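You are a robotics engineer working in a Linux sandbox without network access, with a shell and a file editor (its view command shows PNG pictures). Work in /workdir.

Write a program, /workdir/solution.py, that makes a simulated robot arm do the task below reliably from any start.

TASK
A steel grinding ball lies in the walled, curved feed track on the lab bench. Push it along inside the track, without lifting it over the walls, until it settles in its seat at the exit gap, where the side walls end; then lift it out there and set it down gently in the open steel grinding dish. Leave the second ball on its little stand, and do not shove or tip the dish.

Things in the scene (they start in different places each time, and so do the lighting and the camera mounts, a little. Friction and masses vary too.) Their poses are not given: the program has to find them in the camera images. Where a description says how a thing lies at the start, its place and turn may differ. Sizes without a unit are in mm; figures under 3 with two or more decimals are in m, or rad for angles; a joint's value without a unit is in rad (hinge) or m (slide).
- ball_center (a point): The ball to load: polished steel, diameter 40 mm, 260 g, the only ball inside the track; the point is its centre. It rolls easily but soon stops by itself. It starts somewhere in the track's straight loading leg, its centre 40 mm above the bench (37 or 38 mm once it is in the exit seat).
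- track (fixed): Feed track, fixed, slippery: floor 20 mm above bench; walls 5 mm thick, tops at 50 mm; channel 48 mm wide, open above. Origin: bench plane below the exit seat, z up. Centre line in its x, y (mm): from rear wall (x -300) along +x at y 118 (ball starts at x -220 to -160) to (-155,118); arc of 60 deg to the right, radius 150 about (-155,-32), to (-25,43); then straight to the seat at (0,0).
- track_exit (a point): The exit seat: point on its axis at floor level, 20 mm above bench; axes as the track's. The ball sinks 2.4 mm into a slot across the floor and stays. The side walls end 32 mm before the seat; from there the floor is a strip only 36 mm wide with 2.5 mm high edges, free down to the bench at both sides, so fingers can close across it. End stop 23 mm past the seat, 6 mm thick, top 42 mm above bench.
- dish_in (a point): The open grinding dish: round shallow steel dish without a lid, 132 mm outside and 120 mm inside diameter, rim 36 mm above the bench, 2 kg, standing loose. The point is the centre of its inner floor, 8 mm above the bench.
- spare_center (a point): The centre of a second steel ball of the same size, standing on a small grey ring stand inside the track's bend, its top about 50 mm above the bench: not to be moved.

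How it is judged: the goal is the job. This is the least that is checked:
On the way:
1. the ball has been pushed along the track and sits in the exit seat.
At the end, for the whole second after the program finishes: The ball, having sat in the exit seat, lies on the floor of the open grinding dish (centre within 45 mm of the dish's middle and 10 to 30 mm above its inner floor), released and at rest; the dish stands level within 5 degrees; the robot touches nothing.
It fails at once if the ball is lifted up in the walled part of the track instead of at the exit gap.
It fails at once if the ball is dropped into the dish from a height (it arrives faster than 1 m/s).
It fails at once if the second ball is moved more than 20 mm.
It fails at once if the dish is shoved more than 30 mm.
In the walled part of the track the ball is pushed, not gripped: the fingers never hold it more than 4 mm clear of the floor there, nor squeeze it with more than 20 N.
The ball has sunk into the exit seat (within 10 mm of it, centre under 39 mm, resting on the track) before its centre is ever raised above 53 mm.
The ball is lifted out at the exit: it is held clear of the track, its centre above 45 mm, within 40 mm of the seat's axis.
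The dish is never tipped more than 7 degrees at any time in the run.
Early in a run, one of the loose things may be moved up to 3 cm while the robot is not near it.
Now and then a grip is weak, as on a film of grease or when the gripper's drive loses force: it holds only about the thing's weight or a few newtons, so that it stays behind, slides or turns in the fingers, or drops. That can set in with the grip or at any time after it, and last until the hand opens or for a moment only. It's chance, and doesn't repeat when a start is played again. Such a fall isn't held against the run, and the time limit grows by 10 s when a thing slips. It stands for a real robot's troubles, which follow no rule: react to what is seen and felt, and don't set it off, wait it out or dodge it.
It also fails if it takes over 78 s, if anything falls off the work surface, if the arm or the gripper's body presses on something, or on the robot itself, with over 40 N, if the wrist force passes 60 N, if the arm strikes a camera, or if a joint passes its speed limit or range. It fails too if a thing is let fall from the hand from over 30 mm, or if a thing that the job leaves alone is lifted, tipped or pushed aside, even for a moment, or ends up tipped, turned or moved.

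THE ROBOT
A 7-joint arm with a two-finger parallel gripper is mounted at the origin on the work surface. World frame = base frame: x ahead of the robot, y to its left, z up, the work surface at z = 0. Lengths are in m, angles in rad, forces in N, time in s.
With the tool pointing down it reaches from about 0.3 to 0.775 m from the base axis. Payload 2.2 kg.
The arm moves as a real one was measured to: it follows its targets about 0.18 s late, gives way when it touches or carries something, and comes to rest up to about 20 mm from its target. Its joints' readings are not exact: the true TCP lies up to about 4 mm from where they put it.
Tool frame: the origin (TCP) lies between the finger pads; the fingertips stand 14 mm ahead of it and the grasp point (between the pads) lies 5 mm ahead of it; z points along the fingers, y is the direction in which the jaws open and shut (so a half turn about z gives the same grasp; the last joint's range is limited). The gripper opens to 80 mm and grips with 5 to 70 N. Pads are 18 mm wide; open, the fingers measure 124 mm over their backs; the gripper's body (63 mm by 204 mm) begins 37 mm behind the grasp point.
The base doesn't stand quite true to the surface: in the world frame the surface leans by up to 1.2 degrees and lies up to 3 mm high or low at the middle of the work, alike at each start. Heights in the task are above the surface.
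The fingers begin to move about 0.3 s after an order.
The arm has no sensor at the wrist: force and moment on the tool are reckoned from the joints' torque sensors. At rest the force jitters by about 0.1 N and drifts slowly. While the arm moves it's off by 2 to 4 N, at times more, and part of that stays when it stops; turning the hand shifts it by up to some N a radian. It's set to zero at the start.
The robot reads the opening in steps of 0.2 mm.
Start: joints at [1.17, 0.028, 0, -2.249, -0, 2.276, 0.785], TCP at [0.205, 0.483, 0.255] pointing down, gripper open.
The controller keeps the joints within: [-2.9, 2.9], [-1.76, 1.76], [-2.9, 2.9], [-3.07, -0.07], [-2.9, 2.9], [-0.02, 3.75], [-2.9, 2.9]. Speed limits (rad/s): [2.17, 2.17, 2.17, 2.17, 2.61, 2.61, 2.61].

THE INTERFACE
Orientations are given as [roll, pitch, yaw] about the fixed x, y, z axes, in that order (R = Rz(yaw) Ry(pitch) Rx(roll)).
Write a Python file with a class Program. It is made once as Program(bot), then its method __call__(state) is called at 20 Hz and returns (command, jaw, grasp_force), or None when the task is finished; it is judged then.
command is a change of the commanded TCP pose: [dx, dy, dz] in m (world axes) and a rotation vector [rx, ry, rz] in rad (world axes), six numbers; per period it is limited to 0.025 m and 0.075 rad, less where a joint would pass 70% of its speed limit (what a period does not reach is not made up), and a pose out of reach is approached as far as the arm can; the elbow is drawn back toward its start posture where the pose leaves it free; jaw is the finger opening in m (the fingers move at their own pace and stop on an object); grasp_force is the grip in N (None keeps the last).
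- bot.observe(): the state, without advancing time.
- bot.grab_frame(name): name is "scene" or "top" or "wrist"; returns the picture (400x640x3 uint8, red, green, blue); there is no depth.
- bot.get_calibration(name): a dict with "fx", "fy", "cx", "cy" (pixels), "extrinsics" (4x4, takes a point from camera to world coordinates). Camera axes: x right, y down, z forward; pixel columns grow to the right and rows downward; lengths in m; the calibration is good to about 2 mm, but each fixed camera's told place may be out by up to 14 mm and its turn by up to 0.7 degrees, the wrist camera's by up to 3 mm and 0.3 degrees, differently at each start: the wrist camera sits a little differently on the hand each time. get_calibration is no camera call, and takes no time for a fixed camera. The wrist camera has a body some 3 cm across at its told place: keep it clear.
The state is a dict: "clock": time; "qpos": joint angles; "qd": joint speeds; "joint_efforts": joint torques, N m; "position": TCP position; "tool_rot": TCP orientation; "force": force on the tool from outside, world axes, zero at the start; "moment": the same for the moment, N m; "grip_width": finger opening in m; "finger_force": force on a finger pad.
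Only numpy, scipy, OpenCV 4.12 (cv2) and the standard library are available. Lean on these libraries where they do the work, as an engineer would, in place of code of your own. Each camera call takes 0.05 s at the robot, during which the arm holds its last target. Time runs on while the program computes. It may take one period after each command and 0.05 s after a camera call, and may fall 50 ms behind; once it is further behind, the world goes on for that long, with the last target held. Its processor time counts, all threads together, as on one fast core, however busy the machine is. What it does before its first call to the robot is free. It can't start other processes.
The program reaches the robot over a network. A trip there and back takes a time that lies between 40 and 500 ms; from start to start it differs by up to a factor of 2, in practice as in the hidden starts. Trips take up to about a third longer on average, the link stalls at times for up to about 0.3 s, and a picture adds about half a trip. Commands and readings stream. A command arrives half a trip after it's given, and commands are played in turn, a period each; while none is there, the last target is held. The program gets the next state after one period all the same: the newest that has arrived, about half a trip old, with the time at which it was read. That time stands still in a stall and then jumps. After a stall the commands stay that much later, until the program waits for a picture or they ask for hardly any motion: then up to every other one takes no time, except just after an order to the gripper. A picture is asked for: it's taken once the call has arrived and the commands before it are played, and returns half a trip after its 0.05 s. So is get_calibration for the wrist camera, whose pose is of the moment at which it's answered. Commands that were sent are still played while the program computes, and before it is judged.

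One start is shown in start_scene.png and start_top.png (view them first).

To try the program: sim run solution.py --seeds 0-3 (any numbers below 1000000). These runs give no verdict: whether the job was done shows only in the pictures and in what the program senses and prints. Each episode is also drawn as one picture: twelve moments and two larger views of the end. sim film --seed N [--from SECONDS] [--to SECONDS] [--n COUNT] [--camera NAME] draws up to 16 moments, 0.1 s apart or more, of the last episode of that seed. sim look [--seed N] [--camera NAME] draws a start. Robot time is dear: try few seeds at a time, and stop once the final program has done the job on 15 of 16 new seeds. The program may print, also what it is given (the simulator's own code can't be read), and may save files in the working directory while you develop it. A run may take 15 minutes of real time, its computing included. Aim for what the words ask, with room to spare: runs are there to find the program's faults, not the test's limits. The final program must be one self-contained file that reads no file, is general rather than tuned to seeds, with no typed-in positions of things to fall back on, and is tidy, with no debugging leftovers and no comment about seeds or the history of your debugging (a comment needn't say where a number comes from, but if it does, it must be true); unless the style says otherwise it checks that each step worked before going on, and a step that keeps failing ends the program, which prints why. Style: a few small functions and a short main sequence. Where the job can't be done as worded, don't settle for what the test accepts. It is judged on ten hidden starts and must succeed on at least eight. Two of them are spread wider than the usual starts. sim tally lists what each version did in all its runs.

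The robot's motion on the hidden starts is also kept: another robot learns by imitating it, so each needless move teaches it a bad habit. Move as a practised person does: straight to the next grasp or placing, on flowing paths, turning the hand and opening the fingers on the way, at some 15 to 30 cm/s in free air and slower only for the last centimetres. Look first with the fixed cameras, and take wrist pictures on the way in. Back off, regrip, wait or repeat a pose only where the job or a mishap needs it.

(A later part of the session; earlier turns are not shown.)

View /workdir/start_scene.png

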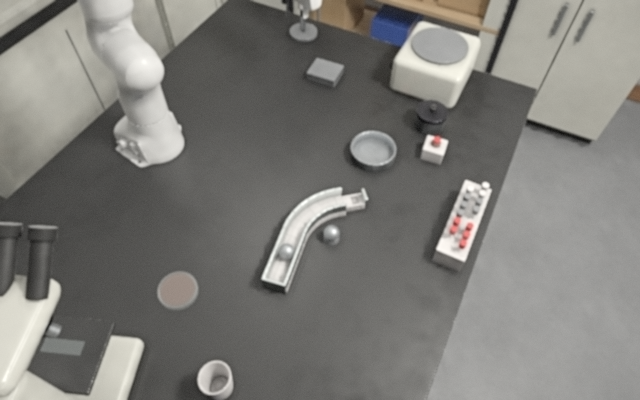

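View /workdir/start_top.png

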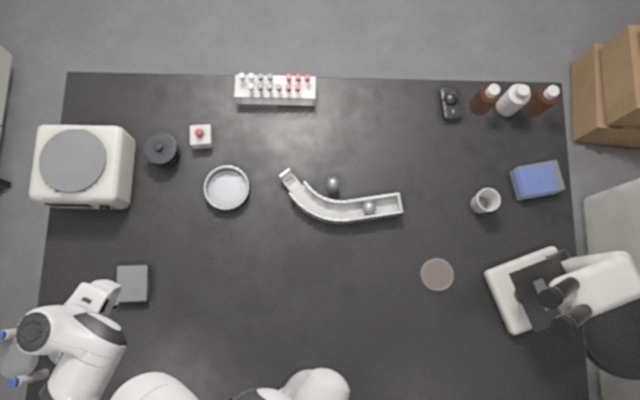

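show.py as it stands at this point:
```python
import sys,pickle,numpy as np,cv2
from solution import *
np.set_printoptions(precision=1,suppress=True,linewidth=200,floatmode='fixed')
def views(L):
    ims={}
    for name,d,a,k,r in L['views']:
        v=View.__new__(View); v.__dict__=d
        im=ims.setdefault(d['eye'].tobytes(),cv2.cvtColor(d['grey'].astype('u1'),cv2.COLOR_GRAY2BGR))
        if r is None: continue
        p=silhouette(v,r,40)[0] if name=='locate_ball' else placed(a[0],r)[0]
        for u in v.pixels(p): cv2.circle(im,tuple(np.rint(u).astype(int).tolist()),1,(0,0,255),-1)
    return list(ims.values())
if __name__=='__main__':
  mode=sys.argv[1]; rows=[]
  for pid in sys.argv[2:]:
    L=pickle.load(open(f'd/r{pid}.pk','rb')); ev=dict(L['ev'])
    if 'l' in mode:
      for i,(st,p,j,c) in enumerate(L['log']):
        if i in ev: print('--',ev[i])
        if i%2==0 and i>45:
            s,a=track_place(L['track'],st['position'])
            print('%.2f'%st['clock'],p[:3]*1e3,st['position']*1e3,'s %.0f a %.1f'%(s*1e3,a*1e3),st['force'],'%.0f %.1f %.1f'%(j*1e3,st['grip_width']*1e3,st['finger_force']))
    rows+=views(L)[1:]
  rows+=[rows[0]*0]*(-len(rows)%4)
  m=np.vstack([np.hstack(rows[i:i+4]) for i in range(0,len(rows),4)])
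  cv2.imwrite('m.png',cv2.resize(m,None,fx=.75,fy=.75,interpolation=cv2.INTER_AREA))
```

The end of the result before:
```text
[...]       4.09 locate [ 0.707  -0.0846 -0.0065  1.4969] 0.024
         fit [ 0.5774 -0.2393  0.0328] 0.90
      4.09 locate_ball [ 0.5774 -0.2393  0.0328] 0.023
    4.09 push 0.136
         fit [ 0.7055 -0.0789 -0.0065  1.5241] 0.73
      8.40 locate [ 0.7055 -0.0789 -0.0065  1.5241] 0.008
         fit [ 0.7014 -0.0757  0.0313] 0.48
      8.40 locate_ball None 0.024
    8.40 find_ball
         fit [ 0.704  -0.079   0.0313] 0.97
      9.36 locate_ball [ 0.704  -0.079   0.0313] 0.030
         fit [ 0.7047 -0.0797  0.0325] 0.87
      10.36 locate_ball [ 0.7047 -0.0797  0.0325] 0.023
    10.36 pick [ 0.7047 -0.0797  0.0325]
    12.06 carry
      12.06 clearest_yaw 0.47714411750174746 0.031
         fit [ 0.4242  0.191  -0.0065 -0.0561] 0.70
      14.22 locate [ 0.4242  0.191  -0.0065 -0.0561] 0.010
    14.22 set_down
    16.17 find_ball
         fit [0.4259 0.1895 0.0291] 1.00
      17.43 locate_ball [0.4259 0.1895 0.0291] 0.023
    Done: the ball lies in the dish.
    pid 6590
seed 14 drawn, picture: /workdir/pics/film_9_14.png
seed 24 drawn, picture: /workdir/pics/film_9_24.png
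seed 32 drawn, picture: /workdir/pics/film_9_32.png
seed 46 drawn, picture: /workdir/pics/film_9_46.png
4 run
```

```bash
cd /workdir; python3 show.py l 6590 | sed -n '14,200p'; python3 show.py v 6583 6586 6589 6590
```

View /workdir/m.png

```text
-- push
4.14 [ 574.4 -276.0  154.6] [ 572.1 -268.0  163.7] s 105 a 6.4 [ 1.4 -0.3  2.8] 0 0.5 0.0
4.24 [ 574.4 -278.4  138.3] [ 574.3 -269.5  159.0] s 104 a 4.1 [1.1 0.1 2.3] 0 0.5 0.0
4.34 [ 574.4 -281.2  116.0] [ 576.0 -268.2  156.7] s 105 a 2.6 [ 1.4 -0.2  3.0] 0 0.5 0.0
4.44 [ 574.4 -283.2   94.9] [ 576.1 -267.3  151.5] s 106 a 2.5 [1.7 0.2 3.2] 0 0.5 0.0
4.54 [ 574.4 -284.1   78.5] [ 575.0 -269.4  140.1] s 104 a 3.5 [ 2.1 -0.1  5.1] 0 0.5 0.0
4.64 [ 574.4 -284.2   69.5] [ 573.6 -274.0  121.4] s 99 a 4.7 [ 1.0 -0.8  4.1] 0 0.5 0.0
4.74 [ 574.4 -284.2   57.5] [ 571.9 -279.1   99.2] s 94 a 6.1 [ 0.5 -1.4  2.8] 0 0.5 0.0
4.84 [ 574.4 -284.0   45.5] [ 570.8 -283.0   79.2] s 90 a 7.0 [0.8 0.4 1.9] 0 0.5 0.0
4.94 [ 574.9 -273.4   42.5] [ 571.1 -285.0   64.9] s 88 a 6.7 [ 0.3 -0.6  2.6] 0 0.5 0.0
5.04 [ 575.5 -261.4   42.5] [ 572.4 -285.6   54.9] s 88 a 5.3 [-0.5 -3.8  3.8] 0 0.5 0.0
5.14 [ 576.0 -249.4   42.5] [ 574.0 -283.9   46.5] s 89 a 3.8 [ 0.7 -3.7  2.8] 0 0.5 0.0
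5.24 [ 576.6 -237.4   42.5] [ 576.8 -277.6   41.2] s 96 a 1.3 [ 1.4 -3.9  1.6] 0 0.5 0.0
5.34 [ 577.3 -225.4   42.5] [ 581.9 -267.6   39.6] s 106 a 3.3 [ 1.3 -2.9  1.9] 0 0.5 0.0
5.44 [ 578.4 -215.7   42.5] [ 583.2 -259.5   38.2] s 114 a 4.2 [-4.4 -4.0  3.0] 0 0.5 2.9
5.54 [ 579.9 -206.9   42.5] [ 583.2 -251.8   37.3] s 122 a 3.9 [-3.0 -4.9  3.6] 0 0.5 2.6
5.64 [ 582.0 -198.1   42.5] [ 584.0 -241.9   37.7] s 132 a 4.2 [-2.2 -5.2  3.2] 0 0.5 2.3
5.74 [ 584.6 -189.5   42.5] [ 584.5 -230.4   38.3] s 143 a 4.2 [-4.0 -4.4  3.3] 0 0.5 2.7
5.84 [ 587.8 -181.1   42.5] [ 585.5 -218.5   38.8] s 156 a 4.3 [-3.9 -3.3  0.8] 0 0.5 1.5
5.94 [ 591.4 -172.8   42.5] [ 587.2 -206.9   39.4] s 168 a 4.1 [-1.4 -1.2  0.9] 0 0.5 0.8
6.04 [ 595.5 -164.8   42.5] [ 590.0 -196.0   40.6] s 179 a 4.4 [-1.3 -0.9  0.8] 0 0.5 0.3
6.14 [ 600.1 -157.1   42.5] [ 593.0 -186.0   41.9] s 190 a 4.2 [-0.0 -0.7  0.7] 0 0.5 0.1
6.24 [ 605.1 -149.6   42.5] [ 595.3 -177.0   42.9] s 199 a 3.0 [ 0.2 -0.7  0.8] 0 0.5 0.2
6.34 [ 610.6 -142.5   42.5] [ 597.6 -168.6   43.7] s 208 a 1.6 [ 0.3 -2.3  0.4] 0 0.5 0.2
6.44 [ 616.5 -135.7   42.5] [ 600.0 -160.5   44.1] s 216 a 0.2 [-1.0 -0.5  0.1] 0 0.5 0.3
6.54 [ 622.8 -129.3   42.5] [ 602.2 -152.3   44.3] s 224 a 2.5 [-1.4 -0.2 -0.0] 0 0.5 0.3
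6.64 [ 629.4 -123.2   42.5] [ 604.4 -144.1   44.6] s 232 a 5.4 [-0.1 -1.1 -0.3] 0 0.5 0.3
6.74 [ 636.4 -117.6   42.5] [ 606.9 -136.3   45.2] s 240 a 8.1 [ 0.4 -0.2 -0.2] 0 0.5 0.2
6.84 [ 643.8 -112.4   42.5] [ 611.1 -129.2   47.1] s 247 a 9.4 [-0.7  0.5 -0.9] 0 0.5 0.3
6.94 [ 651.6 -107.6   42.5] [ 616.8 -123.2   49.2] s 255 a 9.5 [-1.5  0.2 -1.0] 0 0.5 0.2
7.04 [ 660.3 -102.8   42.5] [ 623.7 -118.3   50.3] s 263 a 8.2 [-2.0  0.1  0.6] 0 0.5 0.3
7.14 [667.2 -99.2  42.5] [ 631.6 -114.5   50.2] s 271 a 5.9 [-1.6 -1.9  0.6] 0 0.5 0.3
7.24 [672.3 -96.6  42.5] [ 640.3 -111.4   49.0] s 280 a 3.1 [-1.8 -1.8  1.4] 0 0.5 0.3
7.34 [675.9 -94.7  42.5] [ 649.4 -108.8   47.0] s 288 a 0.2 [-1.2 -1.4  2.1] 0 0.5 0.2
7.44 [676.5 -94.4  42.5] [ 657.5 -107.2   44.6] s 296 a 2.8 [ 0.1 -0.4  2.0] 0 0.5 0.2
7.54 [676.5 -94.4  42.5] [ 663.8 -105.6   42.0] s 302 a 4.3 [ 0.7 -1.7  2.3] 0 0.5 0.2
7.64 [676.5 -94.4  42.5] [ 667.7 -102.9   39.6] s 308 a 3.7 [-0.1 -2.0  2.0] 0 0.5 0.3
7.74 [676.5 -94.4  42.5] [ 670.1 -101.1   38.0] s 310 a 3.2 [-0.2 -2.6  2.5] 0 0.5 0.2
7.84 [676.5 -94.4  42.5] [ 670.7 -100.3   37.2] s 311 a 2.9 [-0.0 -2.4  2.7] 0 0.5 0.2
7.94 [676.5 -94.4  42.5] [ 671.0 -100.3   37.1] s 312 a 2.9 [-0.4 -2.5  2.9] 0 0.5 0.4
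8.04 [676.5 -94.4  42.5] [ 671.2 -100.2   36.9] s 312 a 2.9 [-0.9 -2.0  3.4] 0 0.5 0.7
8.14 [676.5 -94.4  42.5] [671.5 -99.8  36.9] s 312 a 2.8 [-0.4 -2.4  3.1] 0 0.5 0.4
-- find_ball
8.24 [676.5 -94.4  44.0] [672.0 -99.5  36.9] s 312 a 2.7 [-0.7 -2.3  2.7] 0 0.5 0.3
8.50 [676.5 -94.4  51.5] [674.2 -97.5  38.2] s 316 a 1.9 [ 0.6 -1.9  1.6] 0 0.5 0.0
8.60 [676.5 -94.4  65.0] [674.8 -96.9  38.8] s 316 a 1.7 [-0.1 -1.6  1.1] 0 0.5 0.0
8.70 [676.5 -94.4  83.4] [675.5 -96.3  40.6] s 318 a 1.4 [ 0.1 -1.7 -0.3] 0 0.5 0.0
8.80 [676.5 -94.4  98.7] [676.7 -95.6  46.8] s 318 a 1.4 [-0.2 -1.7 -1.3] 0 0.5 0.0
8.90 [676.5 -94.4 109.0] [678.5 -95.0  59.4] s 320 a 1.7 [ 0.4 -0.0 -0.5] 0 0.5 0.0
9.00 [676.5 -94.4 113.5] [680.4 -94.6  77.5] s 322 a 2.2 [0.7 0.4 0.3] 0 0.5 0.0
9.10 [676.5 -94.4 113.5] [682.0 -94.3  96.1] s 324 a 2.7 [2.1 0.3 0.2] 0 0.5 0.0
9.20 [677.8 -93.6 113.5] [682.9 -94.3 110.3] s 324 a 3.1 [1.8 1.4 1.8] 0 0.5 0.0
9.46 [684.4 -90.0 113.5] [681.8 -95.0 116.9] s 324 a 3.2 [ 1.4 -0.6  0.2] 0 0.5 0.0
9.56 [694.9 -84.1 113.5] [680.4 -94.8 115.4] s 322 a 2.4 [ 1.6 -0.6  0.3] 0 0.5 0.0
9.66 [702.2 -80.0 113.5] [680.3 -93.3 115.0] s 323 a 1.0 [ 1.5 -1.6  0.6] 0 0.5 0.0
9.76 [704.0 -79.0 113.5] [681.4 -88.8 115.1] s 326 a 2.5 [ 0.3 -2.0 -1.0] 0 0.5 0.0
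9.86 [704.0 -79.0 113.5] [685.8 -82.6 116.3] s 332 a 6.1 [-0.1 -2.5 -1.3] 0 0.5 0.0
9.96 [704.0 -79.0 113.5] [691.1 -77.7 117.1] s 340 a 7.9 [-0.2 -1.2 -1.0] 0 0.5 0.0
10.06 [704.0 -79.0 113.5] [694.5 -76.1 116.5] s 344 a 7.8 [-0.7 -0.3 -0.2] 0 0.5 0.0
10.16 [704.0 -79.0 113.5] [696.2 -76.7 115.1] s 344 a 6.5 [-0.8  0.4  0.2] 0 0.5 0.0
-- pick
10.41 [704.1 -79.1 109.0] [698.4 -80.9 112.4] s 344 a 1.7 [ 0.4  0.8 -0.2] 62 0.5 0.0
10.51 [704.4 -79.4  98.5] [698.9 -82.0 112.1] s 344 a 0.5 [ 0.0  1.3 -0.2] 62 0.5 0.0
10.61 [704.6 -79.6  83.5] [699.1 -82.4 111.5] s 344 a 0.1 [0.1 0.6 0.1] 62 0.5 0.0
10.71 [704.7 -79.7  72.0] [698.6 -82.3 108.5] s 344 a 0.5 [0.8 0.2 0.9] 62 0.5 0.0
10.81 [704.7 -79.7  65.0] [697.0 -82.0 100.7] s 343 a 1.3 [ 0.6 -0.3  1.1] 62 5.2 0.0
10.91 [704.7 -79.7  54.1] [696.3 -81.8  88.7] s 342 a 1.8 [-1.2 -0.9  0.3] 62 14.5 0.0
11.01 [704.7 -79.7  46.1] [696.8 -81.4  76.1] s 343 a 2.0 [-0.5 -1.9  0.4] 62 24.5 0.0
11.11 [704.7 -79.7  40.4] [698.1 -80.7  65.3] s 344 a 2.0 [ 0.6 -1.8  0.2] 62 34.5 0.0
11.21 [704.7 -79.7  36.3] [700.0 -80.0  55.7] s 347 a 1.8 [ 0.7 -0.3  0.2] 62 44.5 0.0
11.31 [704.7 -79.7  35.5] [702.0 -79.4  47.7] s 349 a 1.4 [0.6 0.2 1.0] 62 54.5 0.0
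11.41 [704.7 -79.7  35.5] [703.8 -79.0  41.5] s 351 a 0.9 [ 0.8 -0.2  1.8] 0 61.1 0.0
11.51 [704.7 -79.7  35.5] [705.5 -79.0  37.3] s 352 a 0.2 [0.8 0.2 1.9] 0 62.0 0.0
11.61 [704.7 -79.7  35.5] [706.9 -79.2  35.6] s 353 a 0.7 [0.4 0.3 1.8] 0 62.0 0.0
11.71 [704.7 -79.7  35.5] [707.8 -79.6  35.7] s 354 a 1.4 [0.5 0.5 1.5] 0 62.0 0.0
11.81 [704.7 -79.7  35.5] [708.5 -79.9  36.2] s 354 a 2.0 [0.6 0.2 1.0] 0 61.3 0.0
11.91 [704.7 -79.7  35.5] [708.8 -80.2  36.3] s 354 a 2.5 [0.9 0.2 0.8] 0 53.6 0.0
12.01 [704.7 -79.7  35.5] [709.0 -79.7  36.4] s 354 a 2.1 [-0.2  2.2  1.9] 0 43.8 1.6
-- carry
12.11 [704.7 -79.7  40.0] [709.3 -77.4  36.1] s 356 a 0.1 [ 0.6 -0.1 -0.9] 0 38.8 30.0
12.21 [704.7 -79.7  50.5] [709.3 -77.2  35.9] s 356 a 0.0 [0.2 0.4 0.4] 0 38.8 30.0
12.31 [704.7 -79.7  67.0] [709.3 -77.3  35.9] s 356 a 0.1 [-0.1  0.8  0.3] 0 38.8 30.0
12.41 [704.7 -79.7  89.5] [709.5 -77.6  36.5] s 356 a 0.4 [ 0.8  0.5 -2.8] 0 38.8 30.0
12.51 [694.3 -70.0 108.9] [710.9 -79.5  40.5] s 356 a 2.8 [ 1.1  0.3 -3.5] 0 38.8 30.0
12.61 [674.1 -51.2 113.9] [713.8 -82.3  51.6] s 358 a 6.6 [ 2.2 -0.5 -2.6] 0 38.8 30.0
12.71 [653.7 -32.2 116.0] [715.1 -83.4  70.5] s 358 a 8.2 [ 3.1 -2.9 -3.6] 0 38.8 30.0
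12.81 [633.2 -13.1 116.8] [709.2 -77.7  90.6] s 356 a 0.5 [ 4.0 -2.4 -1.0] 0 38.8 30.0
12.91 [612.7   5.9 116.8] [692.9 -62.8 103.8] s 348 a 20.4 [ 2.7 -1.2 -0.8] 0 38.8 30.0
13.01 [592.2  25.0 116.5] [671.8 -41.1 109.2] s 340 a 49.3 [ 3.2 -1.6 -1.9] 0 38.8 30.0
13.11 [571.7  44.1 116.1] [648.8 -17.4 109.2] s 330 a 80.9 [ 1.7 -1.3  0.6] 0 38.8 30.0
13.21 [551.3  63.2 115.8] [625.3   4.4 107.4] s 319 a 111.1 [ 2.4  0.4 -0.7] 0 38.8 30.0
13.31 [530.8  82.2 115.4] [602.2  23.6 106.3] s 307 a 138.7 [ 1.5  0.6 -0.2] 0 38.8 30.0
13.41 [510.3 101.3 115.0] [579.4  41.1 106.7] s 298 a 164.8 [ 0.5 -1.6 -0.4] 0 38.8 30.0
13.51 [489.8 120.4 114.7] [556.9  58.3 108.5] s 294 a 190.9 [ 1.4 -2.3 -1.5] 0 38.8 30.0
13.61 [470.0 138.9 114.3] [534.6  76.1 111.2] s 290 a 217.7 [ 3.6 -1.2 -1.5] 0 38.8 30.0
13.71 [453.4 154.3 114.0] [512.3  94.9 113.9] s 286 a 245.6 [ 2.8 -2.3 -2.6] 0 38.8 30.0
13.81 [440.3 166.4 113.8] [490.4 114.3 116.3] s 284 a 273.9 [ 1.8  0.5 -2.9] 0 38.8 30.0
13.91 [430.8 175.3 113.6] [469.4 133.2 117.9] s 281 a 301.5 [ 2.9 -0.0 -2.0] 0 38.8 30.0
14.01 [425.9 179.9 113.5] [450.9 149.7 118.8] s 280 a 325.6 [ 2.6 -0.5 -0.3] 0 38.8 30.0
-- set_down
14.27 [425.4 182.7 104.5] [422.1 173.8 118.3] s 277 a 362.1 [ 2.3 -0.1 -0.4] 0 38.8 30.0
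14.37 [424.8 186.9  89.6] [419.4 175.1 117.7] s 276 a 364.8 [ 4.0 -0.3 -0.5] 0 38.8 30.0
14.47 [424.2 190.5  71.5] [419.2 175.0 117.2] s 276 a 364.9 [ 4.1 -0.7  0.2] 0 38.8 30.0
14.57 [424.2 191.0  58.2] [419.1 175.9 114.0] s 276 a 365.6 [ 2.9 -1.1  1.0] 0 38.8 30.0
14.67 [424.2 191.0  48.6] [418.4 179.3 104.2] s 277 a 368.8 [3.1 0.1 1.5] 0 38.8 30.0
14.77 [424.2 191.0  41.6] [415.7 183.0  88.5] s 277 a 373.3 [1.3 0.7 0.7] 0 38.8 30.0
14.87 [424.2 191.0  36.6] [413.0 184.8  71.7] s 276 a 376.4 [ 0.2 -0.7 -0.3] 0 38.8 30.0
14.97 [424.2 191.0  33.0] [412.9 185.4  58.4] s 276 a 376.9 [-0.3 -0.2  0.4] 0 38.8 30.0
15.07 [424.2 191.0  30.0] [415.2 185.8  49.6] s 278 a 375.9 [ 0.0 -1.4 -1.5] 0 38.8 30.0
15.17 [424.2 191.0  27.0] [418.6 186.7  44.4] s 278 a 374.5 [ 1.0 -0.9 -1.4] 0 38.8 30.0
15.27 [424.2 191.0  24.0] [422.0 188.1  41.5] s 279 a 373.6 [ 1.1 -1.1 -1.5] 0 38.8 30.0
15.37 [424.2 191.0  21.0] [424.7 189.6  39.3] s 280 a 373.2 [ 0.5 -1.0 -1.3] 0 38.8 30.0
15.47 [424.2 191.0  19.5] [426.6 190.8  37.0] s 281 a 373.2 [ 0.3 -0.5 -0.9] 0 38.8 30.0
15.57 [424.2 191.0  19.5] [427.5 191.7  34.3] s 281 a 373.4 [ 0.9 -0.4 -0.9] 0 38.8 30.0
15.67 [424.2 191.0  19.5] [428.4 192.4  32.5] s 282 a 373.4 [-0.3 -0.5  3.1] 52 38.8 30.0
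15.77 [424.2 191.0  19.5] [428.8 192.6  32.6] s 282 a 373.4 [-0.6 -0.8  2.2] 52 38.8 30.0
15.87 [424.2 191.0  19.5] [428.8 192.6  32.6] s 282 a 373.4 [-0.8 -0.7  2.4] 52 38.8 30.0
15.97 [424.2 191.0  19.5] [428.8 192.6  32.6] s 282 a 373.4 [-0.7 -0.8  2.6] 52 38.8 30.0
16.07 [424.2 191.0  19.5] [428.8 192.6  32.6] s 282 a 373.4 [-0.3 -0.6  2.2] 52 39.7 2.2
-- find_ball
16.17 [424.2 191.0  21.0] [428.8 192.7  32.6] s 282 a 373.4 [-0.3 -0.6  1.5] 52 47.4 0.0
16.27 [424.2 191.0  28.5] [428.8 192.7  32.6] s 282 a 373.4 [-0.3 -0.6  1.5] 52 51.5 0.0
16.37 [424.2 191.0  42.0] [428.8 192.7  32.5] s 282 a 373.4 [-0.4 -0.5  1.5] 52 52.0 0.0
16.47 [424.2 191.0  61.5] [428.8 192.7  32.5] s 282 a 373.4 [-0.4 -0.4  1.5] 52 52.0 0.0
16.57 [424.2 191.0  82.0] [429.3 192.8  33.2] s 282 a 373.3 [-0.7 -0.7 -0.0] 52 52.0 0.0
16.67 [424.2 191.0  97.6] [431.8 193.6  38.9] s 283 a 372.5 [-0.2  0.1 -2.3] 52 52.0 0.0
16.77 [424.2 191.0 108.3] [435.0 193.9  52.3] s 284 a 371.0 [ 1.2 -0.9 -2.4] 52 52.0 0.0
16.87 [424.2 191.0 113.5] [438.2 194.4  72.1] s 284 a 369.5 [ 1.5  0.3 -1.4] 52 52.0 0.0
16.97 [424.2 191.0 113.5] [439.0 194.7  92.3] s 285 a 369.3 [ 1.2 -0.4  0.2] 52 52.0 0.0
17.07 [424.2 191.0 113.5] [436.9 194.4 107.8] s 284 a 370.2 [ 2.6 -1.3  0.5] 52 52.0 0.0
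17.17 [424.2 191.0 113.5] [433.0 193.4 116.1] s 283 a 371.6 [2.7 0.2 0.6] 52 52.0 0.0
17.27 [424.2 191.0 113.5] [428.7 192.0 117.6] s 282 a 372.9 [1.4 1.5 1.7] 52 52.0 0.0
```

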